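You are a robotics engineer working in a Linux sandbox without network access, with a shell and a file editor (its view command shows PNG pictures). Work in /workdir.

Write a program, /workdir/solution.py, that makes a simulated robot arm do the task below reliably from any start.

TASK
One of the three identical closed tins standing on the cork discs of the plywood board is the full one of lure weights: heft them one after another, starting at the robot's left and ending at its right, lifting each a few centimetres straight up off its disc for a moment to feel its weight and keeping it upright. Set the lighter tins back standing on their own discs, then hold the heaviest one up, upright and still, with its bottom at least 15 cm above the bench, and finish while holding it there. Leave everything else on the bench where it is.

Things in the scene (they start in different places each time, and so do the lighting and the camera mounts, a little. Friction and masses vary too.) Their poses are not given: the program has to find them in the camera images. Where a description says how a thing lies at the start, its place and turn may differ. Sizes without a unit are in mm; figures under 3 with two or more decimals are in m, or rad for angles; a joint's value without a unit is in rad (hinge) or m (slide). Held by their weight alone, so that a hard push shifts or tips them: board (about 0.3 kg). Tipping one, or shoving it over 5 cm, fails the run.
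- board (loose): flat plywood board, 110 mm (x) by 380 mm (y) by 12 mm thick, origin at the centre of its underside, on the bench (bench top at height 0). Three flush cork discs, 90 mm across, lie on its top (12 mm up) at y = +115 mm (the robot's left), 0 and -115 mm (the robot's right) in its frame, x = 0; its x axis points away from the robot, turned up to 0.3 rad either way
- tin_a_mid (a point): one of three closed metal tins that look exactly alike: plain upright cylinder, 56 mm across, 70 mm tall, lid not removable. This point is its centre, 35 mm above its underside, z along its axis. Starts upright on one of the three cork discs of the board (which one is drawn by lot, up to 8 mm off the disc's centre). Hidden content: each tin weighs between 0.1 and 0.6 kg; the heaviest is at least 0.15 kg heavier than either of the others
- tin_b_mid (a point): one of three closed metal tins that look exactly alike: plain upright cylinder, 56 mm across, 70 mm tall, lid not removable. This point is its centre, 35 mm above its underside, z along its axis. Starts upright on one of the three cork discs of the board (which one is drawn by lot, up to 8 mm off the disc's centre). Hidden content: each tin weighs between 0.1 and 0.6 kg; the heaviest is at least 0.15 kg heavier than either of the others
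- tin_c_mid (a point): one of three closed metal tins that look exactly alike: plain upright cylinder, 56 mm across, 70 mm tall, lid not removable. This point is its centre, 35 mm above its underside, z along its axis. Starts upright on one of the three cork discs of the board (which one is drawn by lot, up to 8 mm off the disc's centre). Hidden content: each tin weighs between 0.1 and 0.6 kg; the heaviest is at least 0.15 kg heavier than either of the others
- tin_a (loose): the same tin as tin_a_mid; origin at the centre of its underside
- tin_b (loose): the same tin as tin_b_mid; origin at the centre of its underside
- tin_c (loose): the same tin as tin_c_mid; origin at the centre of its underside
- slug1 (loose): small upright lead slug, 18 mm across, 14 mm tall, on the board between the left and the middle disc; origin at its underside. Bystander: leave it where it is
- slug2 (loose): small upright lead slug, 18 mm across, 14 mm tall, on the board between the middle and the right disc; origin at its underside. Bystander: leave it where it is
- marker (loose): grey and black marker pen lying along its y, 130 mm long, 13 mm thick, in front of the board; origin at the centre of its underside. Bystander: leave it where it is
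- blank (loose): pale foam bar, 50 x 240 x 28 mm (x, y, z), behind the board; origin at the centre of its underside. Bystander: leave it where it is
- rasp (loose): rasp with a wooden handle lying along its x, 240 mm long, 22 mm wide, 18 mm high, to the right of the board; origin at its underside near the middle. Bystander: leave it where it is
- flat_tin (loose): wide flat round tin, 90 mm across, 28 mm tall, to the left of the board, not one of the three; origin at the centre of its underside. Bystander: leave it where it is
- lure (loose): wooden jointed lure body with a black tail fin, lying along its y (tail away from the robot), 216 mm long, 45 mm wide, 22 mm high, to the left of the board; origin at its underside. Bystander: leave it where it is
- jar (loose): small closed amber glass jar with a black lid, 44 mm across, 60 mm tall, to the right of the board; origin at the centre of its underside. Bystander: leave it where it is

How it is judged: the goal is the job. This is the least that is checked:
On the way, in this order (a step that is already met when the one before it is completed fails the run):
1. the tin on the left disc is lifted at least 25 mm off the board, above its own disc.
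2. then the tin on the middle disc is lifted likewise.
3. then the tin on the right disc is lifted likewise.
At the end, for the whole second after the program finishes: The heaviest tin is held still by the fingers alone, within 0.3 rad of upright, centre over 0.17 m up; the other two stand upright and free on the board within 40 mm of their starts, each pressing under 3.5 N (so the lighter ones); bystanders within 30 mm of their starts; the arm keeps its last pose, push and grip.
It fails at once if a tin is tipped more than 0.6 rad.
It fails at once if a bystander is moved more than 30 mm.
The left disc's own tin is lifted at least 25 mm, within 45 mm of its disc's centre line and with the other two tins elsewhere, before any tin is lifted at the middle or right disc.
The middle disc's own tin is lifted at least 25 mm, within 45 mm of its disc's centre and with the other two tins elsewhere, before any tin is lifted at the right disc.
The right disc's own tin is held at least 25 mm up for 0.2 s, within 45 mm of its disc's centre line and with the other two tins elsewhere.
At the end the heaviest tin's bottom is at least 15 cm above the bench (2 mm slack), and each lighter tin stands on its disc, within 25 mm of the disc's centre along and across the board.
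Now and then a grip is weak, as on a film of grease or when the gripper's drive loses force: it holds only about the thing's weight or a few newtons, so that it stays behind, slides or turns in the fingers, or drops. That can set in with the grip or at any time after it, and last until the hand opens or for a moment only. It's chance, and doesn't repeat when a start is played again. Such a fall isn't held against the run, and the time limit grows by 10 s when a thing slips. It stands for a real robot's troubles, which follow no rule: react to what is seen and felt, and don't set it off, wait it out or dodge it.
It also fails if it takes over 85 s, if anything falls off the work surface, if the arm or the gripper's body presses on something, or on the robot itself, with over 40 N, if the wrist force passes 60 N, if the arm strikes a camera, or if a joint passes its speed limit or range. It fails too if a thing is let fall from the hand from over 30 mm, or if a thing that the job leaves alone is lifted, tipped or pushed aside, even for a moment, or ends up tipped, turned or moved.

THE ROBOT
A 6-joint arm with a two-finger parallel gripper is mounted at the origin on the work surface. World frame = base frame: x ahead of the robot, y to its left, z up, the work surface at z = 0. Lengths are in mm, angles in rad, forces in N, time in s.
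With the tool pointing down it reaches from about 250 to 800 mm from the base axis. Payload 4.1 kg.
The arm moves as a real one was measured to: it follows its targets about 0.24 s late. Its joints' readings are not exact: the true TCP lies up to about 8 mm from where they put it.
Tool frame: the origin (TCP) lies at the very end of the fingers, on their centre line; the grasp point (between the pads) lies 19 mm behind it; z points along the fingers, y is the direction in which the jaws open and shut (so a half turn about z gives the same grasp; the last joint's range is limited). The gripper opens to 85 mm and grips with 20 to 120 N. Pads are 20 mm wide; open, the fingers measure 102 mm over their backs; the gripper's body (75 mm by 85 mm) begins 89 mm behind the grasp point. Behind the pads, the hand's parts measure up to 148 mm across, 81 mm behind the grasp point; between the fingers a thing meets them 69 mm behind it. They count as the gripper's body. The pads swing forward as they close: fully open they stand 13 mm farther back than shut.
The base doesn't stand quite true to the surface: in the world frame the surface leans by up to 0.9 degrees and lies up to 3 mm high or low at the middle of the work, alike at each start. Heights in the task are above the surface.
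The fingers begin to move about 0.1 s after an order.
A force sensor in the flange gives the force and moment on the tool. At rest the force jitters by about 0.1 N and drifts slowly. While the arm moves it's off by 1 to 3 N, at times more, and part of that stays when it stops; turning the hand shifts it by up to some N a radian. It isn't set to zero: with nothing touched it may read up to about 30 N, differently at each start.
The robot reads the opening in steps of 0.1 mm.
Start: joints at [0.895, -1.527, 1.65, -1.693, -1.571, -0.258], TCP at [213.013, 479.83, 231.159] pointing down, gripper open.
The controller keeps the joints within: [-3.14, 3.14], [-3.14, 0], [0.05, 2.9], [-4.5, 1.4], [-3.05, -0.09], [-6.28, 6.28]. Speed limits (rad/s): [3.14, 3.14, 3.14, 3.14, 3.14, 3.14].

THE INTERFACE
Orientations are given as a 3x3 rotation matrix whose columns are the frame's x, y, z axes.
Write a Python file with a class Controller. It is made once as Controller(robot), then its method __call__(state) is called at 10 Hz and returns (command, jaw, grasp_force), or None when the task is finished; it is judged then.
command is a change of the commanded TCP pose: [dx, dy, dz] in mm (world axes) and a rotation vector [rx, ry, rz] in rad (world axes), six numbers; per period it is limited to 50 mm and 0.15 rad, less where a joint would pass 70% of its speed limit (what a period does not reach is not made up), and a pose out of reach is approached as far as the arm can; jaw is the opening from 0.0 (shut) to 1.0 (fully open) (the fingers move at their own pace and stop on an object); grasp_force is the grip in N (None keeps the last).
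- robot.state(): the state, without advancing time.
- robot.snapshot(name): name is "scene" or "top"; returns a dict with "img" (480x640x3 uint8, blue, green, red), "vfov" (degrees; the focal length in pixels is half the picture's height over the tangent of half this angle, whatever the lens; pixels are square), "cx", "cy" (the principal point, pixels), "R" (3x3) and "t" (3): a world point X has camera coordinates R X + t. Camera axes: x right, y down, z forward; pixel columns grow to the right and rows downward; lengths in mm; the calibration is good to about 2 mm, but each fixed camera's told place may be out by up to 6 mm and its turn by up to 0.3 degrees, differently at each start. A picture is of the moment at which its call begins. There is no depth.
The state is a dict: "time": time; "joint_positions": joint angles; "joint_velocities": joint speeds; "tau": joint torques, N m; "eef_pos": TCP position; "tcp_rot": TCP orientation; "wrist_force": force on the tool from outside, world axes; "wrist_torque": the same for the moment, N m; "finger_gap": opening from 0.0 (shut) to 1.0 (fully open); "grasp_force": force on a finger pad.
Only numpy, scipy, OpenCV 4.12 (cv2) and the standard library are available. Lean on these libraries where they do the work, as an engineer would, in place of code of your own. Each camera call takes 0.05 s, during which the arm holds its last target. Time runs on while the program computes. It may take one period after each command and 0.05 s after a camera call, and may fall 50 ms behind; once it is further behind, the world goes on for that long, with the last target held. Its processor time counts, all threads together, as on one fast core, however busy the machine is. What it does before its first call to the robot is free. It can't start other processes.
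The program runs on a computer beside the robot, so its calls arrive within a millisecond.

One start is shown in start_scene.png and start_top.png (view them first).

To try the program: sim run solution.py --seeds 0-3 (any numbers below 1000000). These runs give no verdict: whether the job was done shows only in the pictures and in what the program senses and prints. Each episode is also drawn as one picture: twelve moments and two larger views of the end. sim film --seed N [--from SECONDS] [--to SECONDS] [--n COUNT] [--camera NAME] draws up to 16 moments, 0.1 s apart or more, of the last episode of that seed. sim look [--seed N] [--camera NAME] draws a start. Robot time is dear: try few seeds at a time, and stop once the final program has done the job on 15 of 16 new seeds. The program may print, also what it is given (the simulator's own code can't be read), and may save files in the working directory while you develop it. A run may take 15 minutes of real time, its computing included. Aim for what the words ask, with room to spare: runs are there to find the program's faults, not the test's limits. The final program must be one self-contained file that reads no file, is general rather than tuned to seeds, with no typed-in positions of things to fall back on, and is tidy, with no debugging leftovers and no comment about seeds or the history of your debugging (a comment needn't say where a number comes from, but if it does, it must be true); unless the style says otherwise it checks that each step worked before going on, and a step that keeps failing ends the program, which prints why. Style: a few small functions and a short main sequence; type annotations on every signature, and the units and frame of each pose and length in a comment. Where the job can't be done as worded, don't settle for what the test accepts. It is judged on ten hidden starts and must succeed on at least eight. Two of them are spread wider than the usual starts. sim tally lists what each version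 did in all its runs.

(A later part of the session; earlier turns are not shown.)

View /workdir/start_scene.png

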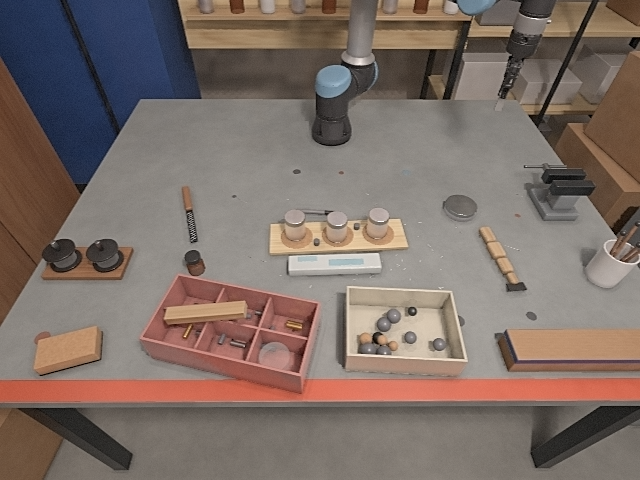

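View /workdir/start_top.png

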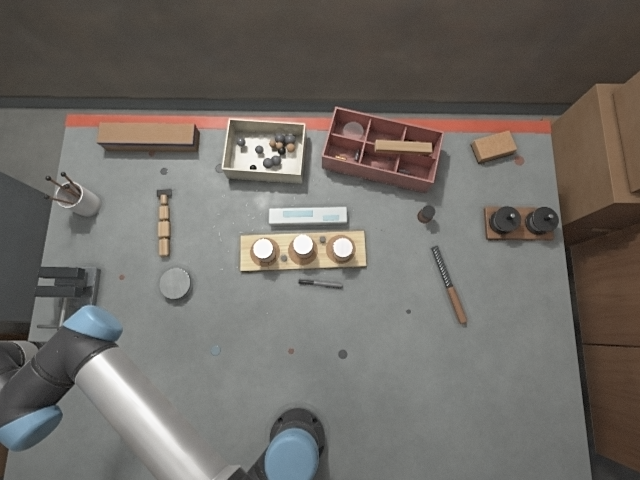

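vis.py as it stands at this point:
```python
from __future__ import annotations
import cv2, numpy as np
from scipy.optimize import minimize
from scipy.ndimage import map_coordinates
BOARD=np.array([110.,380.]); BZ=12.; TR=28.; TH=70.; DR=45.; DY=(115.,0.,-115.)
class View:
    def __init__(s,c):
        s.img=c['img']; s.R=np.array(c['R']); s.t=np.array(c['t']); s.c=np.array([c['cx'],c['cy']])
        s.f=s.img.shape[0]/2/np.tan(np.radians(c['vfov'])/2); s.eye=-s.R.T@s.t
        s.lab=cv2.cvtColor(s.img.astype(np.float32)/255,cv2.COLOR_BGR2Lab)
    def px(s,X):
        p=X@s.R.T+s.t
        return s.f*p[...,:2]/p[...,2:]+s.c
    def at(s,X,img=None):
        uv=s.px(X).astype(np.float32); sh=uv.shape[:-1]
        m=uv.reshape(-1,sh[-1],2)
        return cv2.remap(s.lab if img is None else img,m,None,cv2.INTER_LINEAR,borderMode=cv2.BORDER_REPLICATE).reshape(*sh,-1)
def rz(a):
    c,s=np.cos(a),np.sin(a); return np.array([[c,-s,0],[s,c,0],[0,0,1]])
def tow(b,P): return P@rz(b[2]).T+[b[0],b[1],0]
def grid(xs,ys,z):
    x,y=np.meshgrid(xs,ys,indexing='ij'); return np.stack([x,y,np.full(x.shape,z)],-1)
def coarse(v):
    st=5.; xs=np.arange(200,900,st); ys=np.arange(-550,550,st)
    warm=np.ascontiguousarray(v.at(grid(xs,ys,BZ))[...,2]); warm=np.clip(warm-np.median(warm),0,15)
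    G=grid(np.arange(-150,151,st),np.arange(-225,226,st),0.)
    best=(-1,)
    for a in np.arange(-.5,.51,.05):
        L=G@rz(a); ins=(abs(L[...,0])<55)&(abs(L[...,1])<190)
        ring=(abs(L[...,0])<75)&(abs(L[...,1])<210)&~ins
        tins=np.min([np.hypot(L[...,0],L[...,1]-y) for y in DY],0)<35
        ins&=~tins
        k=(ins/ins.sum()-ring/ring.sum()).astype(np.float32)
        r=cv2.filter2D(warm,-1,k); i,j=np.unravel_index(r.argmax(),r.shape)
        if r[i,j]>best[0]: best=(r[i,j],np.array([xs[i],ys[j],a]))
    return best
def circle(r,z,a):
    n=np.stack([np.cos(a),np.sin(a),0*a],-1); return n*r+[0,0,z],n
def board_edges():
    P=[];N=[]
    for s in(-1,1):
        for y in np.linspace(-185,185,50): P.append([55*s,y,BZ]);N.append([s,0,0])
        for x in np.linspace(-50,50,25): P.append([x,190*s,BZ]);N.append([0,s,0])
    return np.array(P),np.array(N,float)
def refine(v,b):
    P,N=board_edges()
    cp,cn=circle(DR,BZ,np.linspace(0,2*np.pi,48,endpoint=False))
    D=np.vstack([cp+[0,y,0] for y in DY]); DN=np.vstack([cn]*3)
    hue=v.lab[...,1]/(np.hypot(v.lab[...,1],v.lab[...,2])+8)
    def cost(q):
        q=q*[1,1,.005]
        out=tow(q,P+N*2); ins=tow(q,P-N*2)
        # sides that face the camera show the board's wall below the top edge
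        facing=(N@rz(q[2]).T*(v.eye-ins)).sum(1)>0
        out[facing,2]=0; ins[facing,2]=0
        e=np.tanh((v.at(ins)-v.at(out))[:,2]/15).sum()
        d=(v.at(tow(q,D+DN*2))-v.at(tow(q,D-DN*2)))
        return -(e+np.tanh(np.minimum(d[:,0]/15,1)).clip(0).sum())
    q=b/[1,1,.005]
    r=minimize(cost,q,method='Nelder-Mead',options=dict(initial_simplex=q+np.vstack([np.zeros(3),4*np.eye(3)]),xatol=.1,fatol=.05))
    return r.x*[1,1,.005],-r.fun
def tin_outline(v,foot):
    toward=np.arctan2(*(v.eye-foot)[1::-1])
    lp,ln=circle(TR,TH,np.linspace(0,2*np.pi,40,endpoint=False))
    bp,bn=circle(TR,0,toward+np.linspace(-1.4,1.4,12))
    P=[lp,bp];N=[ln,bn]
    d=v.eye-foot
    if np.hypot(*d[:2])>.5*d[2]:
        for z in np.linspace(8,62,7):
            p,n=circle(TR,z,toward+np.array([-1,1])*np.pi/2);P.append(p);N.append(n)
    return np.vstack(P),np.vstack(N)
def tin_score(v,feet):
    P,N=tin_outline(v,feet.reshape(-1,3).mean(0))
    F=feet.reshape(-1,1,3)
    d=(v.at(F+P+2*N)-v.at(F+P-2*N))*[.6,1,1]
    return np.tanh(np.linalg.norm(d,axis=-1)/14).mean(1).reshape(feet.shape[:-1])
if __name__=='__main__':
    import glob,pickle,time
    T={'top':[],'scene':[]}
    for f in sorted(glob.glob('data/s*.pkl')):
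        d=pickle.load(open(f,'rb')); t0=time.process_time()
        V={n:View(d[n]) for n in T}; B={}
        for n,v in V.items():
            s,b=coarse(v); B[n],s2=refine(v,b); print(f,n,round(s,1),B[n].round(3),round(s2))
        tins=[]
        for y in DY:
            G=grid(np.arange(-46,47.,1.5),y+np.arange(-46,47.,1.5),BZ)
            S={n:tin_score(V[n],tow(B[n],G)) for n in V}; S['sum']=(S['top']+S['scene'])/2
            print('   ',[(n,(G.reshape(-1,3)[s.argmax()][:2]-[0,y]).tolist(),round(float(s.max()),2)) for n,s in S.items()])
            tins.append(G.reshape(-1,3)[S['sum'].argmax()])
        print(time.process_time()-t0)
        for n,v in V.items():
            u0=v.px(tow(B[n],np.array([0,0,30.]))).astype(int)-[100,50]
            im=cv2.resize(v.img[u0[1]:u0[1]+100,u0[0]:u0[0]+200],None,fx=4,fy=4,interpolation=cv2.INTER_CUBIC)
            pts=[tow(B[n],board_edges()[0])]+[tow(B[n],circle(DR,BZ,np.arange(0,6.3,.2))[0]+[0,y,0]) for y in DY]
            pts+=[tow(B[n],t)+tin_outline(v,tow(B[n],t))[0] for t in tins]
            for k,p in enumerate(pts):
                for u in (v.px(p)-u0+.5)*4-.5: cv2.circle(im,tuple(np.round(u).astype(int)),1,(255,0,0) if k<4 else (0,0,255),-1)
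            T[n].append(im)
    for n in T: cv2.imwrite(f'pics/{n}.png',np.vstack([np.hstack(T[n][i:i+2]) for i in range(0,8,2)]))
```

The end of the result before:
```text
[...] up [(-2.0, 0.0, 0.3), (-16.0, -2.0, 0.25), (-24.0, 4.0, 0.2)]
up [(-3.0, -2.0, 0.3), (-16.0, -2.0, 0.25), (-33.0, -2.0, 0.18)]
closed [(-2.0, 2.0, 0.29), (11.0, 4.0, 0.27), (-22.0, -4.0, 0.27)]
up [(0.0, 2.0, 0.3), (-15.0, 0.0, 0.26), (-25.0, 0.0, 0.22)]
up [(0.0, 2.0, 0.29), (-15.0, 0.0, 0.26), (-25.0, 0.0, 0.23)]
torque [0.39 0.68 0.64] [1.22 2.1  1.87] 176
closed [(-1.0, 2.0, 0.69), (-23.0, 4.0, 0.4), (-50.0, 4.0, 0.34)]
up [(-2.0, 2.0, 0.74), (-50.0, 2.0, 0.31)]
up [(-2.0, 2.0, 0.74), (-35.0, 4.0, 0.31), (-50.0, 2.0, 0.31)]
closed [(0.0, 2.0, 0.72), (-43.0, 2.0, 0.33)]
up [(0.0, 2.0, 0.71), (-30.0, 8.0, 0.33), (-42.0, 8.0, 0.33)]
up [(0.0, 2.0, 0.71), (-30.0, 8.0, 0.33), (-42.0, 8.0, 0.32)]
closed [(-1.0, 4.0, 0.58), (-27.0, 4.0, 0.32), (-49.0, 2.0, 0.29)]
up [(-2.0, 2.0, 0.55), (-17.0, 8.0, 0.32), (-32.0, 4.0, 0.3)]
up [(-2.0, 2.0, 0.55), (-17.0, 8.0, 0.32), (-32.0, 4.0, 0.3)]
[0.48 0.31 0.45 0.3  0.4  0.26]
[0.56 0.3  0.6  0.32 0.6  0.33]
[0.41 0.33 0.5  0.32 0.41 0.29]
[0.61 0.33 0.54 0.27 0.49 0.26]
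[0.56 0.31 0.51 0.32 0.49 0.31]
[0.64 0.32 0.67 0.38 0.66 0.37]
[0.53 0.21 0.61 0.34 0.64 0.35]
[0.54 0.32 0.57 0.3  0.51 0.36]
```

```bash
cd /workdir; cat > an3.py <<'E'
import pickle,glob,numpy as np,cv2,sys
from vis import *
from scipy.ndimage import maximum_filter
np.set_printoptions(precision=2,suppress=True,linewidth=220)
def field(v,eps):
    l=v.lab*np.float32([1,1.5,1.5])
    gx=cv2.Scharr(l,-1,1,0)/32;gy=cv2.Scharr(l,-1,0,1)/32
    xx,yy,xy=(gx*gx).sum(2),(gy*gy).sum(2),(gx*gy).sum(2)
    return np.dstack([xx-yy,2*xy])/(xx+yy+eps**2)[...,None]
def outline(v,foot,band,rb):
    toward=np.arctan2(*(v.eye-foot)[1::-1]);P=[];T=[]
    def arc(r,z,a):
        p,n=circle(r,z,a);P.append(p);T.append(np.cross([0,0,1],n))
    arc(TR,TH,np.linspace(0,2*np.pi,40,endpoint=False)); arc(rb,0,toward+np.linspace(-1.4,1.4,16))
    d=v.eye-foot
    if np.hypot(*d[:2])>.5*d[2]:
        if band: arc(TR,band,toward+np.linspace(-1.2,1.2,14))
        for z in np.linspace(6,40,6):
            p,n=circle(rb,z,toward+np.array([-1,1])*np.pi/2);P.append(p);T.append([[0,0,1]]*2)
    return np.vstack(P),np.vstack(T)
def score(v,feet,F,band,rb):
    m=feet.reshape(-1,3).mean(0);P,T=outline(v,m,band,rb)
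    d=v.px(m+P+T)-v.px(m+P); a=2*np.arctan2(d[:,1],d[:,0])
    return -(v.at(feet.reshape(-1,1,3)+P,F)*np.c_[np.cos(a),np.sin(a)]).sum(2).mean(1).reshape(feet.shape[:-1])
H=[];S0=[]
for f in sorted(glob.glob('d2/*.pkl')):
    log,sn,(B,tins)=pickle.load(open(f,'rb'));k=-1
    for t,st,c in sn:
        if t=='closed': k+=1; p0=st['eef_pos']
        if t in('closed','up'): H.append((View(c['scene']),tow(B['scene'],tins[k])+st['eef_pos']-p0))
for f in sorted(glob.glob('data/*.pkl')):
    d=pickle.load(open(f,'rb'));V={n:View(d[n]) for n in('top','scene')};S0.append((V,{n:refine(v,coarse(v)[1])[0] for n,v in V.items()}))
for eps,band,rb in[(2,0,28),(2,0,27),(2,60,27),(2,58,27),(2,56,27),(1,58,27),(3.5,58,27)]:
    o=[]
    for v,foot in H:
        dz=np.arange(-50,12,1.); dy=np.arange(-6,7,2.)
        G=foot+np.stack(np.broadcast_arrays(0*dz[:,None],dy[None],dz[:,None]),-1)
        s=score(v,G,field(v,eps),band,rb).max(1);i=s.argmax();o.append([dz[i],s[i],s[abs(dz-dz[i])>8].max()])
    print(eps,band,rb);print(np.array(o).T)
    o=[]
    for V,B in S0:
      F={n:field(V[n],eps) for n in V}
      for y in DY:
        G=grid(np.arange(-57,58.,2),y+np.arange(-57,58.,2),BZ)
        S=sum(score(V[n],tow(B[n],G),F[n],band,rb) for n in V)/2
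        far=np.linalg.norm(G-G.reshape(-1,3)[S.argmax()],axis=-1)>10
        o.append([S.max(),S[far].max()])
    o=np.array(o);print('  survey',o.min(0),o.mean(0),o.max(0))
E
python3 an3.py
```

```text
2 0 28
[[-2.   -3.   -3.   -2.   -3.   -2.   -2.   -3.   -3.   -2.   -2.   -2.    0.    0.    0.   -2.   -2.   -1.  ]
 [ 0.59  0.52  0.52  0.42  0.49  0.48  0.46  0.45  0.46  0.71  0.77  0.77  0.76  0.76  0.75  0.69  0.64  0.65]
 [ 0.43  0.29  0.29  0.35  0.29  0.26  0.37  0.29  0.3   0.41  0.47  0.47  0.47  0.46  0.46  0.47  0.38  0.36]]
  survey [0.64 0.32] [0.73 0.43] [0.8  0.52]
2 0 27
[[-2.   -3.   -3.   -3.   -3.   -3.   -2.   -3.   -3.   -2.   -2.   -2.   -1.    0.    0.   -1.   -2.   -2.  ]
 [ 0.59  0.54  0.54  0.41  0.5   0.49  0.46  0.44  0.46  0.72  0.79  0.8   0.74  0.77  0.77  0.68  0.65  0.66]
 [ 0.42  0.31  0.31  0.35  0.29  0.3   0.36  0.3   0.31  0.42  0.49  0.5   0.5   0.47  0.46  0.44  0.36  0.36]]
  survey [0.63 0.33] [0.73 0.44] [0.79 0.52]
2 60 27
[[-3.   -4.   -4.   -3.   -4.   -4.   -4.   -4.   -4.   -2.   -3.   -3.   -1.   -2.   -2.   -1.   -3.   -2.  ]
 [ 0.57  0.54  0.53  0.43  0.5   0.49  0.45  0.44  0.46  0.68  0.73  0.73  0.71  0.71  0.71  0.65  0.59  0.61]
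 [ 0.43  0.32  0.31  0.37  0.37  0.37  0.38  0.33  0.33  0.47  0.5   0.49  0.54  0.48  0.48  0.46  0.42  0.42]]
  survey [0.63 0.34] [0.72 0.46] [0.78 0.54]
2 58 27
[[-3.   -3.   -3.   -3.   -3.   -3.   -3.   -3.   -3.   -2.   -2.   -2.   -1.   -1.   -1.   -1.   -2.   -2.  ]
 [ 0.59  0.55  0.55  0.45  0.51  0.5   0.45  0.45  0.46  0.69  0.74  0.74  0.71  0.72  0.72  0.66  0.62  0.63]
 [ 0.41  0.29  0.29  0.36  0.33  0.33  0.37  0.31  0.31  0.47  0.47  0.45  0.54  0.46  0.46  0.45  0.41  0.41]]
  survey [0.64 0.35] [0.73 0.46] [0.79 0.53]
2 56 27
[[-2.   -3.   -3.   -2.   -2.   -2.   -2.   -3.   -3.   -2.   -2.   -2.    0.    0.    0.   -1.   -2.   -2.  ]
 [ 0.59  0.54  0.54  0.44  0.51  0.51  0.45  0.45  0.46  0.7   0.74  0.75  0.71  0.73  0.73  0.65  0.62  0.64]
 [ 0.39  0.3   0.3   0.34  0.28  0.28  0.35  0.3   0.29  0.47  0.46  0.44  0.5   0.44  0.44  0.44  0.38  0.38]]
  survey [0.64 0.34] [0.73 0.45] [0.8  0.52]
1 58 27
[[-3.   -3.   -3.   -3.   -3.   -3.   -2.   -4.   -3.   -2.   -3.   -3.   -1.   -1.   -1.   -1.   -2.   -2.  ]
 [ 0.63  0.6   0.6   0.51  0.58  0.57  0.53  0.51  0.53  0.72  0.77  0.77  0.74  0.75  0.75  0.7   0.65  0.67]
 [ 0.46  0.33  0.33  0.43  0.4   0.4   0.43  0.4   0.39  0.5   0.52  0.5   0.56  0.49  0.49  0.5   0.45  0.45]]
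  survey [0.7  0.42] [0.78 0.55] [0.84 0.63]
3.5 58 27
[[-2.   -3.   -3.   -3.   -3.   -3.   -3.   -3.   -3.   -2.   -2.   -2.    0.   -1.   -1.   -1.   -2.   -2.  ]
 [ 0.51  0.46  0.46  0.35  0.41  0.4   0.36  0.37  0.37  0.64  0.69  0.7   0.66  0.67  0.67  0.58  0.56  0.57]
 [ 0.34  0.25  0.24  0.27  0.25  0.24  0.27  0.24  0.23  0.43  0.43  0.41  0.46  0.41  0.41  0.38  0.35  0.35]]
  survey [0.52 0.25] [0.64 0.36] [0.72 0.44]
```

```bash
cd /workdir; cat > solution.py <<'E'
"""Heft three tins from left to right, put them back on their discs, hold up the heaviest.

Units: mm, rad, N, N m, s.  Frames:
  world  the robot's base frame, z up from the bench;
  board  origin at the centre of the board's underside, x away from the robot, y to its left.
A board pose is (x mm, y mm, yaw rad) in the world frame.  A tin's "foot" is the centre of its
underside.  Cameras and arm each have their own error in the world frame, so tins are located in
the board frame, which both cameras share, and the arm is tied to that frame by touching a tin.
"""
from __future__ import annotations

from dataclasses import dataclass
from typing import Any, Generator, Optional

import cv2
import numpy as np
from scipy.optimize import minimize
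from scipy.spatial.transform import Rotation

Array = np.ndarray
Command = tuple[Array, float, float]
Steps = Generator[Command, None, Any]  # an action: yields one command per control period

# The things: mm, board frame.
BOARD_HALF = np.array([55.0, 190.0])
BOARD_TOP = 12.0
DISCS = np.array([[0.0, y, BOARD_TOP] for y in (115.0, 0.0, -115.0)])  # centres, left to right
NAMES = ("left", "middle", "right")
DISC_RADIUS = 45.0
TIN_RADIUS = 28.0
TIN_HEIGHT = 70.0
LID_SEAM = 56.0  # the lid's lower edge, above the foot

# The hand.
PERIOD = 0.1  # s
OPENING = 85.0  # mm
TIP_HALF_X, TIP_HALF_Y = 10.0, 6.5  # mm, tool frame: half size of the shut fingertips
GRIP_FORCE = 30.0  # N; modest, so that a tin slides in the pads before the wrist is overloaded

# TCP heights and lifts: mm, world frame.
HOVER_Z = 108.0
FEEL_Z = 62.0
GRASP_Z = 42.0
HEFT_LIFT = 45.0
FINAL_LIFT = 175.0 - BOARD_TOP

# Limits.
FEEL_GAP = 20.0  # mm left between fingertips and tin before feeling for it
TOUCH_MOMENT = 0.06  # N m at the wrist, about 0.25 N at the fingertips
BUMP_FORCE = 8.0  # N
SET_FORCE = 3.0  # N
MAX_SAG = 6.0  # mm a tin may move in the fingers before it counts as slipping
MAX_OFF_DISC = 20.0  # mm from the disc's centre, along and across the board
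MIN_MARGIN = 0.8  # N by which the heaviest tin must lead
MIN_BOARD_SCORE = 4.0
MIN_TIN_SCORE = 0.5
TRIES = 4

UP = np.array([0.0, 0.0, 1.0])


class Failure(Exception):
    """The job cannot go on; the message says why."""


# ---------------------------------------------------------------------------------- geometry

def yaw_matrix(yaw: float) -> Array:
    """Rotation by yaw (rad) about z."""
    return Rotation.from_rotvec(yaw * UP).as_matrix()


def to_world(board: Array, points: Array) -> Array:
    """Points (mm) from the board frame to the world frame, given the board pose."""
    return points @ yaw_matrix(board[2]).T + [board[0], board[1], 0.0]


def at_height(point: Array, z: float) -> Array:
    """The point (mm) moved vertically to height z (mm), in the same frame."""
    return np.array([point[0], point[1], z])


def grid(xs: Array, ys: Array, zs: Array) -> Array:
    """All points (mm, the caller's frame) with these coordinates, as an n x 3 array."""
    return np.stack(np.meshgrid(xs, ys, zs, indexing="ij"), -1).reshape(-1, 3)


def radials(angles: Array) -> Array:
    """Horizontal unit vectors at these angles (rad) about z."""
    return np.stack([np.cos(angles), np.sin(angles), np.zeros_like(angles)], -1)


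# ------------------------------------------------------------------------------------ vision

class View:
    """One picture with its calibration."""

    def __init__(self, shot: dict[str, Any]) -> None:
        self.rot, self.shift = np.asarray(shot["R"]), np.asarray(shot["t"])  # world to camera, mm
        self.eye = -self.rot.T @ self.shift  # mm, world frame
        self.centre = np.array([shot["cx"], shot["cy"]])  # px
        self.focal = shot["img"].shape[0] / 2 / np.tan(np.radians(shot["vfov"]) / 2)  # px
        self.lab = cv2.cvtColor(shot["img"].astype(np.float32) / 255, cv2.COLOR_BGR2Lab)
        # Colour gradient direction as (cos, sin) of twice its angle, fading where there is no edge.
        gx, gy = (cv2.Scharr(self.lab, -1, *order, scale=1 / 32) for order in ((1, 0), (0, 1)))
        weights = np.float32([[1.0, 2.25, 2.25]])
        xx, yy, xy = (cv2.transform(a * b, weights) for a, b in ((gx, gx), (gy, gy), (gx, gy)))
        self.edges = cv2.merge([part / (xx + yy + 4.0) for part in (xx - yy, 2 * xy)])

    def project(self, points: Array) -> Array:
        """Pixels of points (mm, world frame)."""
        cam = points @ self.rot.T + self.shift
        return self.focal * cam[..., :2] / cam[..., 2:] + self.centre

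    def sample(self, image: Array, points: Array) -> Array:
        """Values of self.lab or self.edges where points (mm, world frame) appear."""
        pixels = self.project(points).astype(np.float32).reshape(-1, points.shape[-2], 2)
        values = cv2.remap(image, pixels, None, cv2.INTER_LINEAR, borderMode=cv2.BORDER_REPLICATE)
        return values.reshape(*points.shape[:-1], -1)


def spot_board(view: View) -> Array:
    """Rough board pose: the best board-sized patch of wood colour within the arm's reach."""
    cell = 5.0  # mm
    xs, ys = np.arange(200.0, 900.0, cell), np.arange(-550.0, 550.0, cell)  # world frame
    plane = grid(xs, ys, BOARD_TOP).reshape(len(xs), len(ys), 3)
    yellow = view.sample(view.lab, plane)[..., 2]
    yellow = np.clip(yellow - np.median(yellow), 0, 15)
    window = grid(np.arange(-30, 31) * cell, np.arange(-45, 46) * cell, 0.0).reshape(61, 91, 3)
    found = []
    for yaw in np.linspace(-0.6, 0.6, 25):
        local = (window @ yaw_matrix(yaw))[..., :2]  # mm, board frame
        beyond = (np.abs(local) - BOARD_HALF).max(-1)
        clear = np.linalg.norm(local[..., None, :] - DISCS[:, :2], axis=-1).min(-1) > 35
        wood, bench = (beyond < 0) & clear, (beyond >= 0) & (beyond < 20)
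        match = cv2.filter2D(yellow, -1, np.float32(wood / wood.sum() - bench / bench.sum()))
        _, score, _, (col, row) = cv2.minMaxLoc(match)
        found.append((score, xs[row], ys[col], yaw))
    score, *pose = max(found)
    if score < MIN_BOARD_SCORE:
        raise Failure("the board is not to be seen")
    return np.array(pose)


def find_board(view: View) -> Array:
    """Board pose as this camera sees it, fitted to the board's edges and the discs' rims."""
    half_x, half_y = BOARD_HALF
    edge = np.vstack([grid([-half_x, half_x], np.linspace(5 - half_y, half_y - 5, 50), BOARD_TOP),
                      grid(np.linspace(5 - half_x, half_x - 5, 25), [-half_y, half_y], BOARD_TOP)])
    edge_out = np.sign(edge) * (np.abs(edge) == [half_x, half_y, 0.0])  # both in the board frame
    rim_out = np.tile(radials(np.linspace(0, 2 * np.pi, 48, endpoint=False)), (len(DISCS), 1))
    rim = np.repeat(DISCS, 48, axis=0) + DISC_RADIUS * rim_out
    rough = spot_board(view)
    # Where a side of the board faces the camera, the wood ends at its lower edge.
    sight = view.eye - to_world(rough, edge)
    edge[(edge_out @ yaw_matrix(rough[2]).T * sight).sum(1) > 0, 2] = 0.0

    def step_across(pose: Array, points: Array, out: Array) -> Array:
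        outer, inner = (view.sample(view.lab, to_world(pose, points + d * out)) for d in (2, -2))
        return np.tanh((outer - inner) / 15)

    def misfit(pose: Array) -> float:
        less_yellow = -step_across(pose, edge, edge_out)[:, 2].sum()
        lighter = step_across(pose, rim, rim_out)[:, 0].clip(0).sum()
        return -float(less_yellow + lighter)

    simplex = np.vstack([rough, rough + np.diag([4.0, 4.0, 0.02])])
    options = {"initial_simplex": simplex, "xatol": 0.1, "fatol": 0.05}
    return minimize(misfit, rough, method="Nelder-Mead", options=options).x


def tin_scores(view: View, feet: Array) -> Array:
    """How well (at most 1) the picture shows an upright tin at each foot (mm, world frame)."""
    middle = feet.mean(0)
    sight = view.eye - middle
    facing = np.arctan2(sight[1], sight[0])
    oblique = np.hypot(sight[0], sight[1]) > 0.5 * sight[2]
    arcs = [(TIN_HEIGHT, np.linspace(0, 2 * np.pi, 40, endpoint=False)),
            (0.0, np.linspace(-1.4, 1.4, 16))]
    if oblique:
        arcs.append((LID_SEAM, np.linspace(-1.2, 1.2, 14)))
    points = [TIN_RADIUS * radials(facing + angles) + z * UP for z, angles in arcs]  # from the foot
    tangents = [radials(facing + angles + np.pi / 2) for _, angles in arcs]
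    if oblique:
        flanks = TIN_RADIUS * radials(facing + np.array([-np.pi, np.pi]) / 2)
        points += [flanks + z * UP for z in np.linspace(6, 40, 6)]
        tangents.append(np.tile(UP, (12, 1)))
    outline = np.vstack(points)
    along = view.project(middle + outline + np.vstack(tangents)) - view.project(middle + outline)
    normals = -radials(2 * np.arctan2(along[:, 1], along[:, 0]))[:, :2]
    return (view.sample(view.edges, feet[:, None] + outline) * normals).sum(2).mean(1)


def find_tin(views: list[View], boards: list[Array], index: int) -> Array:
    """Foot (mm, board frame) of the tin at a disc, from all views and their board poses."""
    foot = DISCS[index]
    for reach, step in ((60.0, 3.0), (3.0, 0.5)):  # mm
        span = np.arange(-reach, reach + step, step)
        feet = foot + grid(span, span, 0.0)
        scores = np.mean([tin_scores(v, to_world(b, feet)) for v, b in zip(views, boards)], axis=0)
        foot = feet[scores.argmax()]
    if scores.max() < MIN_TIN_SCORE:
        raise Failure(f"no upright tin is to be seen at the {NAMES[index]} disc")
    return foot


class Bench:
    """What is known about the board and the tins."""

    def __init__(self, robot: Any) -> None:
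        self.robot = robot
        self.correction = np.zeros(3)  # mm, world frame: from the cameras' places to the arm's
        self.survey()
        self.homes = [home_on_disc(foot, disc) for foot, disc in zip(self.feet, DISCS)]

    def survey(self) -> None:
        """Locate the board and the tins; the arm must be out of the cameras' way."""
        views = [View(self.robot.snapshot(name)) for name in ("scene", "top")]
        boards = [find_board(view) for view in views]
        if np.any(np.abs(boards[0] - boards[1]) > [40.0, 40.0, 0.08]):
            raise Failure("the cameras disagree about where the board is")
        self.scene_board, self.board = boards[0], np.mean(boards, axis=0)  # board poses
        self.feet = [find_tin(views, boards, i) for i in range(len(DISCS))]  # mm, board frame

    def for_arm(self, point: Array) -> Array:
        """A point (mm) from the board frame to the world frame as the arm reads it."""
        return to_world(self.board, point) + self.correction

    def on_disc(self, index: int) -> bool:
        """Whether the tin stands well on its disc."""
        return bool(np.abs(self.feet[index] - DISCS[index]).max() < MAX_OFF_DISC)


def home_on_disc(foot: Array, disc: Array) -> Array:
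    """Where to put a tin back: central on its disc, yet near its start (all mm, board frame)."""
    off = float(np.linalg.norm(foot - disc))
    return disc + (foot - disc) * max(0.0, (off - 15.0) / 2) / max(off, 1.0)


# --------------------------------------------------------------------------------------- arm

class Arm:
    """The commanded pose and the latest readings, all in the world frame."""

    def __init__(self, robot: Any) -> None:
        self.robot = robot
        self.state = robot.state()
        self.target = np.array(self.state["eef_pos"])  # mm
        self.turn = Rotation.from_matrix(self.state["tcp_rot"])
        self.parking = self.target.copy()  # mm; the start pose leaves the board in view
        self.jaw = 1.0
        self.trace: list[tuple[float, float]] = []  # (TCP height mm, upward force N) per period

    @property
    def tcp(self) -> Array:
        """Measured TCP position, mm."""
        return np.array(self.state["eef_pos"])

    @property
    def force(self) -> float:
        """Upward force on the tool, N, with the sensor's offset."""
        return float(self.state["wrist_force"][2])

    @property
    def gap(self) -> float:
        """Opening, mm."""
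        return self.state["finger_gap"] * OPENING

    def mean_force(self, periods: int) -> float:
        """Upward force, N, averaged over the last periods."""
        return float(np.mean([force for _, force in self.trace[-periods:]]))

    def step(self, target: Optional[Array] = None, turn: Optional[Rotation] = None) -> Steps:
        """One period towards a position (mm) and orientation; by default both are kept."""
        target = self.target if target is None else target
        turn = self.turn if turn is None else turn
        change = np.r_[target - self.target, (turn * self.turn.inv()).as_rotvec()]
        self.target, self.turn = target, turn
        yield change, self.jaw, GRIP_FORCE
        self.trace.append((self.tcp[2], self.force))

    def wait(self, seconds: float) -> Steps:
        """Keep the pose."""
        for _ in range(round(seconds / PERIOD)):
            yield from self.step()

    def move(self, goal: Array, speed: float, turn: Optional[Rotation] = None) -> Steps:
        """Move smoothly along a line to goal (mm) at a mean speed (mm/s), turning on the way."""
        start, first = self.target, self.turn
        swing = np.zeros(3) if turn is None else (turn * first.inv()).as_rotvec()
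        seconds = max(0.3, np.linalg.norm(goal - start) / speed, np.linalg.norm(swing) / 0.8)
        for u in np.linspace(0, 1, int(np.ceil(seconds / PERIOD)) + 1)[1:]:
            share = u * u * (3 - 2 * u)
            yield from self.step(start + share * (goal - start),
                                 Rotation.from_rotvec(share * swing) * first)

    def settle(self, within: float = 1.0) -> Steps:
        """Wait until the TCP is within so many mm of its target."""
        for _ in range(20):
            if np.linalg.norm(self.tcp - self.target) < within:
                return
            yield from self.step()
        raise Failure("the arm does not reach its target")

    def set_jaw(self, jaw: float) -> Steps:
        """Open (1) or shut (0) the fingers and wait until they stop."""
        self.jaw = jaw
        yield from self.wait(0.2)
        for _ in range(15):
            before = self.gap
            yield from self.step()
            if abs(self.gap - before) < 0.5:
                break
        if jaw == 1.0 and self.gap < OPENING - 5:
            raise Failure("the fingers do not open")

    def rise(self) -> Steps:
        """Go straight up until the fingers are clear of the tins."""
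        if self.target[2] < HOVER_Z:
            yield from self.move(at_height(self.target, HOVER_Z), 80.0)
            yield from self.settle(10.0)

    def come_down_at(self, goal: Array, yaw: float) -> Steps:
        """Go above goal (mm) with the jaws along a board at yaw (rad), then down to it."""
        down = Rotation.from_matrix(yaw_matrix(yaw) @ np.diag([1.0, -1.0, -1.0]))
        yield from self.move(at_height(goal, HOVER_Z), 260.0, down)
        yield from self.settle(2.0)
        free = self.mean_force(3)
        for command in self.move(goal, 50.0):
            if self.force - free > BUMP_FORCE:
                self.target = self.target - command[0][:3]
                yield from self.step(self.tcp + 10.0 * UP)
                raise Failure("the fingers met something on their way down")
            yield command
        yield from self.settle()


# ---------------------------------------------------------------------------- handling a tin

def feel_side(arm: Arm, bench: Bench, heading: float, tip_half: float) -> Steps:
    """Touch the left tin with the shut fingertips and correct the arm's place for the board.

    The tips, which reach tip_half (mm) ahead of the TCP, advance at heading (rad, board frame).
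    """
    ahead = radials(np.array(bench.board[2] + heading))  # world frame
    expected = at_height(bench.for_arm(bench.feet[0]) - (TIN_RADIUS + tip_half) * ahead, FEEL_Z)
    yield from arm.come_down_at(expected - FEEL_GAP * ahead, bench.board[2])
    moments: list[float] = []  # N m about the axis that a push against the tips loads
    places: list[float] = []  # mm beyond the expected contact
    while not places or places[-1] < FEEL_GAP:
        yield from arm.step(arm.target + 0.8 * ahead)
        moments.append(arm.state["wrist_torque"] @ np.cross(UP, ahead))
        places.append((arm.tcp - expected) @ ahead)
        if len(moments) > 4 and min(moments[-2:]) - np.median(moments[-12:-2]) > TOUCH_MOMENT:
            bench.correction = bench.correction + places[-3] * ahead
            yield from arm.step(arm.target - 8.0 * ahead)
            yield from arm.wait(0.1)
            yield from arm.rise()
            return
    raise Failure("the left tin is not felt where it was seen")


class Grip:
    """A tin just gripped, watched by the scene camera and through the fingers."""

    def __init__(self, arm: Arm, foot: Array) -> None:
        """The foot (mm) is in the world frame as the scene camera sees it."""
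        self.arm = arm
        self.start = arm.tcp  # mm, world frame
        self.hang = foot - self.start  # mm, world frame: from the TCP to the foot
        self.hang = self.hang + self.look(-5.0)
        self.sag = 0.0  # mm the tin has slid down in the fingers
        self.slipped = False

    def look(self, lowest: float) -> Array:
        """The tin's shift (mm, world frame) from its place in the hand, down to lowest (mm)."""
        shifts = grid(0.0, np.arange(-4.5, 5.0, 1.5), np.arange(lowest, 5.0, 0.5))
        view = View(self.arm.robot.snapshot("scene"))
        return shifts[tin_scores(view, self.arm.tcp + self.hang + shifts).argmax()]

    @property
    def holding(self) -> bool:
        """Whether the fingers are a tin's width apart."""
        return abs(self.arm.gap - 2 * TIN_RADIUS) < 7.0

    @property
    def lift(self) -> float:
        """How far (mm) the hand is above where it gripped."""
        return self.arm.tcp[2] - self.start[2]

    def check(self) -> bool:
        """Measure the sag; true as long as the tin has never slipped."""
        self.sag = -self.look(-min(max(self.lift, 0.0) + 4.0, 50.0))[2]
        weak = self.arm.state["grasp_force"] < GRIP_FORCE / 2
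        self.slipped |= self.sag > MAX_SAG or weak or not self.holding
        return not self.slipped

    def carry(self, goal: Array, speed: float) -> Steps:
        """Move the TCP to goal (mm, world frame) at speed (mm/s); stop if the tin slips."""
        moving = self.arm.move(goal, speed)
        while not self.slipped and (command := next(moving, None)) is not None:
            yield command
            self.check()

    def hold(self, periods: int) -> Steps:
        """Keep still unless the tin slips; returns the sags (mm) seen meanwhile."""
        sags = []
        while len(sags) < periods and not self.slipped:
            yield from self.arm.step()
            self.check()
            sags.append(self.sag)
        return sags


def pick(arm: Arm, bench: Bench, index: int) -> Steps:
    """Grip a tin where it stands; returns the Grip and the empty hand's force reading (N)."""
    foot = bench.feet[index]
    arm.jaw = 1.0
    yield from arm.come_down_at(at_height(bench.for_arm(foot), GRASP_Z), bench.board[2])
    empty = arm.mean_force(18)
    yield from arm.set_jaw(0.0)
    grip = Grip(arm, to_world(bench.scene_board, foot))
    grip.slipped = not grip.holding
    return grip, empty


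def put_down(arm: Arm, grip: Grip, empty: float) -> Steps:
    """Lower the tin, if it is still there, until it stands, and let go.  empty: as from pick."""
    while grip.holding and grip.lift > -2.0:
        pressing = arm.force - empty
        if pressing > (SET_FORCE if grip.lift - grip.sag < MAX_SAG else BUMP_FORCE):
            grip.slipped |= grip.lift > MAX_SAG
            break
        room = arm.target[2] - grip.start[2] - max(grip.sag, 0.0)  # mm under the tin
        yield from arm.step(arm.target - np.clip(0.35 * (room - 3.0), 0.6, 10.0) * UP)
        grip.check()
    yield from arm.step(at_height(arm.target, arm.tcp[2] + 0.5))
    yield from arm.set_jaw(1.0)


def look_again(arm: Arm, bench: Bench) -> Steps:
    """Take the arm out of the way and locate everything afresh."""
    yield from arm.rise()
    yield from arm.move(arm.parking, 300.0)
    yield from arm.settle(20.0)
    bench.survey()


def heft(arm: Arm, bench: Bench, index: int) -> Steps:
    """Lift a tin straight up, feel its weight and put it on its disc; returns the weight (N)."""
    for _ in range(TRIES):
        grip, empty = yield from pick(arm, bench, index)
        first = len(arm.trace)
        yield from grip.carry(arm.target + HEFT_LIFT * UP, 60.0)
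        yield from grip.hold(8)
        yield from grip.carry(at_height(bench.for_arm(bench.homes[index]), arm.target[2]), 50.0)
        yield from put_down(arm, grip, empty)
        aloft = [force for z, force in arm.trace[first:] if z > grip.start[2] + MAX_SAG + 2.0]
        if not grip.slipped:
            bench.feet[index] = bench.homes[index]
            released = len(arm.trace) - 2
            yield from arm.rise()
            weight = (empty + arm.mean_force(len(arm.trace) - released)) / 2 - float(np.mean(aloft))
            print(f"The {NAMES[index]} tin weighs {weight:.2f} N.")
            return weight
        print(f"The {NAMES[index]} tin slipped; taking it afresh.")
        yield from look_again(arm, bench)
    raise Failure(f"the {NAMES[index]} tin keeps slipping")


def find_heaviest(arm: Arm, bench: Bench) -> Steps:
    """Heft all tins from left to right, and the leading two again if they are close."""
    weights = []  # N, a list of readings per tin
    for index in range(len(DISCS)):
        weights.append([(yield from heft(arm, bench, index))])
    for repeats in range(2):
        means = [np.mean(readings) for readings in weights]
        second, best = np.argsort(means)[-2:]
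        if means[best] - means[second] > MIN_MARGIN / (1 + repeats):
            return int(best)
        if repeats == 0:
            for index in sorted((second, best)):
                weights[index].append((yield from heft(arm, bench, index)))
    raise Failure("no tin is clearly the heaviest")


def tidy_up(arm: Arm, bench: Bench, heaviest: int) -> Steps:
    """Make sure that the lighter tins stand on their discs."""
    for _ in range(TRIES):
        yield from look_again(arm, bench)
        astray = [i for i in range(len(DISCS)) if i != heaviest and not bench.on_disc(i)]
        if not astray:
            return
        yield from heft(arm, bench, astray[0])
    raise Failure("a lighter tin does not stay on its disc")


def hold_up(arm: Arm, bench: Bench, index: int) -> Steps:
    """Raise a tin high and see that it hangs still in the fingers."""
    for _ in range(TRIES):
        grip, empty = yield from pick(arm, bench, index)
        yield from grip.carry(arm.target + FINAL_LIFT * UP, 90.0)
        yield from grip.hold(4)
        sags = yield from grip.hold(8)
        if not grip.slipped and np.median(sags[-3:]) - np.median(sags[:3]) < 1.5:
            print(f"Holding up the {NAMES[index]} tin.")
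            return
        print(f"The {NAMES[index]} tin slipped; taking it afresh.")
        yield from put_down(arm, grip, empty)
        yield from tidy_up(arm, bench, index)
    raise Failure(f"the {NAMES[index]} tin keeps slipping")


def main(arm: Arm) -> Steps:
    """The whole job."""
    bench = Bench(arm.robot)
    arm.jaw = 0.0
    yield from feel_side(arm, bench, -np.pi / 2, TIP_HALF_Y)
    yield from feel_side(arm, bench, 0.0, TIP_HALF_X)
    heaviest = yield from find_heaviest(arm, bench)
    yield from tidy_up(arm, bench, heaviest)
    yield from hold_up(arm, bench, heaviest)


class Controller:
    """Runs main() one control period at a time."""

    def __init__(self, robot: Any) -> None:
        self.arm = Arm(robot)
        self.steps = main(self.arm)

    def __call__(self, state: dict[str, Any]) -> Optional[Command]:
        self.arm.state = state
        try:
            return next(self.steps, None)
        except Failure as failure:
            print(f"Stopped: {failure}.")
            return None
E
cat > devtail.py <<'E'

import pickle,os
LOG=[];SN=[]
np.set_printoptions(precision=1,suppress=True,linewidth=200)
_C=Controller; _sv=Bench.survey; _ck=Grip.check; _fs=feel_side; _pd=put_down
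def sv(s):
    _sv(s); print('  t %.1f survey'%s.robot.state()['time'],s.board*[1,1,100],[(f-d)[:2] for f,d in zip(s.feet,DISCS)])
Bench.survey=sv
def ck(s):
    r=_ck(s); s.h=getattr(s,'h',[])+[s.sag]; LOG[-1]['sag']=s.sag; LOG[-1]['slipped']=s.slipped; return r
Grip.check=ck
def feel_side(arm,bench,h,t):
    yield from _fs(arm,bench,h,t); print('  t %.1f corr'%arm.state['time'],bench.correction@yaw_matrix(bench.board[2]))
def put_down(arm,grip,empty):
    yield from _pd(arm,grip,empty); h=getattr(grip,'h',[0]); print('  t %.1f down lift %.1f sag %.1f..%.1f'%(arm.state['time'],grip.lift,min(h),max(h)))
class Rob:
    def __init__(s,r): s.r=r; s.state=r.state
    def snapshot(s,n):
        t=s.r.state(); c=s.r.snapshot(n); SN.append((t,n,c)); return c
class Controller(_C):
    def __init__(s,r): super().__init__(Rob(r))
    def __call__(s,st):
        LOG.append(dict(st,target=s.arm.target,jaw=s.arm.jaw)); c=super().__call__(st)
        if c is None:
            print('  final sags',[float(l['sag']) for l in LOG[-26:] if 'sag' in l], 'tcp',st['eef_pos'])
            name='d3/%d.pkl'%abs(LOG[0]['wrist_force'][0]*1e4); print('  log',name); pickle.dump((LOG,SN),open(name,'wb'))
        return c
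E
mkdir -p d3; cat solution.py devtail.py > dev.py
cp dev.py cal.py; cat >> cal.py <<'E'
def main(arm):
    bench=Bench(arm.robot); arm.jaw=0.
    for h,t in[(-np.pi/2,TIP_HALF_Y),(0,TIP_HALF_X),(np.pi/2,TIP_HALF_Y),(np.pi,TIP_HALF_X)]:
        yield from feel_side(arm,bench,h,t)
    yield from look_again(arm,bench)
E
sim run cal.py --seeds 0-1; sim run dev.py --seeds 2-3
```

```text
seed 0: ran (29.06 s, 0.96 s of it while the program computed)
  peaks (forces smoothed over 0.04 s; joint_speed as a share of its limit): {'wrist_N': 1.38, 'joint_speed': 0.29}
  printed:
      t 0.6 survey [426.8 -34.8 -29. ] [array([4. , 5.5]), array([1., 5.]), array([  9., -25.])]
      t 7.8 corr [-0.   1.9  0. ]
      t 14.5 corr [6.1 1.9 0. ]
      t 19.7 corr [ 6.1 -3.9  0. ]
      t 25.3 corr [ 8.8 -3.9  0. ]
      t 27.8 survey [426.8 -34.8 -29. ] [array([3.5, 4. ]), array([1., 5.]), array([  9., -25.])]
      final sags [] tcp [223.  467.6 227.6]
      log d3/78273.pkl
seed 1: ran (28.97 s, 1.07 s of it while the program computed)
  peaks (forces smoothed over 0.04 s; joint_speed as a share of its limit): {'wrist_N': 1.39, 'joint_speed': 0.23}
  printed:
      t 0.7 survey [597.   60.   27.2] [array([-2., -2.]), array([13.5, -2.5]), array([-1.5,  2.5])]
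      t 8.1 corr [ 0.  -0.6  0. ]
      t 14.4 corr [ 2.9 -0.6  0. ]
      t 19.6 corr [ 2.9 -6.4  0. ]
      t 25.2 corr [ 5.6 -6.4  0. ]
      t 27.7 survey [597.1  60.1  27. ] [array([-2.5, -2.5]), array([13.5, -3. ]), array([-1. ,  2.5])]
      final sags [] tcp [225.6 471.3 227.5]
      log d3/21031.pkl
seed 0 drawn, picture: /workdir/pics/film_12_0.png
seed 1 drawn, picture: /workdir/pics/film_12_1.png
2 run
seed 2: stopped at 72.75 s: the program stopped with an error, or used up its computing time (72.75 s, 1.45 s of it while the program computed)
  peaks (forces smoothed over 0.04 s; joint_speed as a share of its limit): {'wrist_N': 21.02, 'joint_speed': 0.37}
  printed:
    Traceback (most recent call last):
      File "/workdir/dev.py", line 564, in __call__
        name='d3/%d.pkl'%abs(LOG[0]['wrist_force'][0]*1e4); print('  log',name); pickle.dump((LOG,SN),open(name,'wb'))
                                                                                 ~~~~~~~~~~~^^^^^^^^^^^^^^^^^^^^^^^^^^
    OSError: [Errno 27] File too large
      t 0.7 survey [ 523.6 -138.8  -24. ] [array([2.5, 4. ]), array([0., 3.]), array([  1.5, -17. ])]
      t 8.7 corr [ 0.  -1.3  0. ]
      t 14.5 corr [-1.  -1.3  0. ]
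      t 23.9 down lift 0.4 sag -2.6..2.4
    The left tin weighs 5.57 N.
      t 32.7 down lift 7.4 sag -4.6..7.8
    The middle tin slipped; taking it afresh.
      t 36.6 survey [ 523.8 -138.5  -24.2] [array([1. , 1.5]), array([0.5, 5. ]), array([  1.5, -16.5])]
      t 48.1 down lift 0.4 sag -4.8..0.4
    The middle tin weighs 1.44 N.
      t 58.7 down lift 0.6 sag -2.8..1.8
    The right tin weighs 2.51 N.
      t 63.0 survey [ 523.9 -138.6  -24.1] [array([1., 2.]), array([-0.5,  3. ]), array([0.5, 3. ])]
    Holding up the left tin.
      final sags [-0.6637700858772249, 1.3913343377926282, 1.167273598559035, 1.0, 1.5, 1.0, 2.0, 2.5, 2.0, 2.0, 2.0, 3.0, 2.0, 2.5, 2.5, 2.0, 2.5, 2.5, 2.0, 2.0, 2.0, 2.0, 2.5, 2.5, 2.5, 2.5] tcp [551.2 -26.2 204.5]
      log d3/5881.pkl
seed 3: stopped at 58.69 s: the program stopped with an error, or used up its computing time (58.69 s, 1.14 s of it while the program computed)
  peaks (forces smoothed over 0.04 s; joint_speed as a share of its limit): {'wrist_N': 12.79, 'joint_speed': 0.33}
  printed:
    Traceback (most recent call last):
      File "/workdir/dev.py", line 564, in __call__
        name='d3/%d.pkl'%abs(LOG[0]['wrist_force'][0]*1e4); print('  log',name); pickle.dump((LOG,SN),open(name,'wb'))
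                                                                                 ~~~~~~~~~~~^^^^^^^^^^^^^^^^^^^^^^^^^^
    OSError: [Errno 27] File too large
      t 0.8 survey [ 581.4 -135.6    5.2] [array([-1.5, 25.5]), array([ 5., -3.]), array([  3. , -20.5])]
      t 8.0 corr [0.  4.3 0. ]
      t 14.1 corr [1.4 4.3 0. ]
      t 23.5 down lift 0.3 sag -1.7..1.0
    The left tin weighs 5.00 N.
      t 33.9 down lift 0.5 sag -1.7..0.8
    The middle tin weighs 2.28 N.
      t 44.6 down lift 0.6 sag -1.4..-0.2
    The right tin weighs 1.28 N.
      t 49.0 survey [ 581.8 -135.7    5.4] [array([0.5, 6.5]), array([-0.5,  3. ]), array([-0.5,  1.5])]
    Holding up the left tin.
      final sags [-1.1220492568520228, -1.5831965257137668, -0.32921029156046444, -1.0, 0.5, -0.5, -0.5, 1.0, 0.5, -0.0, -0.5, -0.0, -0.5, -0.0, 1.0, -0.5, 0.5, -0.0, -0.5, -0.0, -0.0, -0.0, -0.0, 1.5, -0.5, -0.5] tcp [576.6  -9.9 204.5]
      log d3/70185.pkl
seed 2 drawn, picture: /workdir/pics/film_14_2.png
seed 3 drawn, picture: /workdir/pics/film_14_3.png
2 run
```

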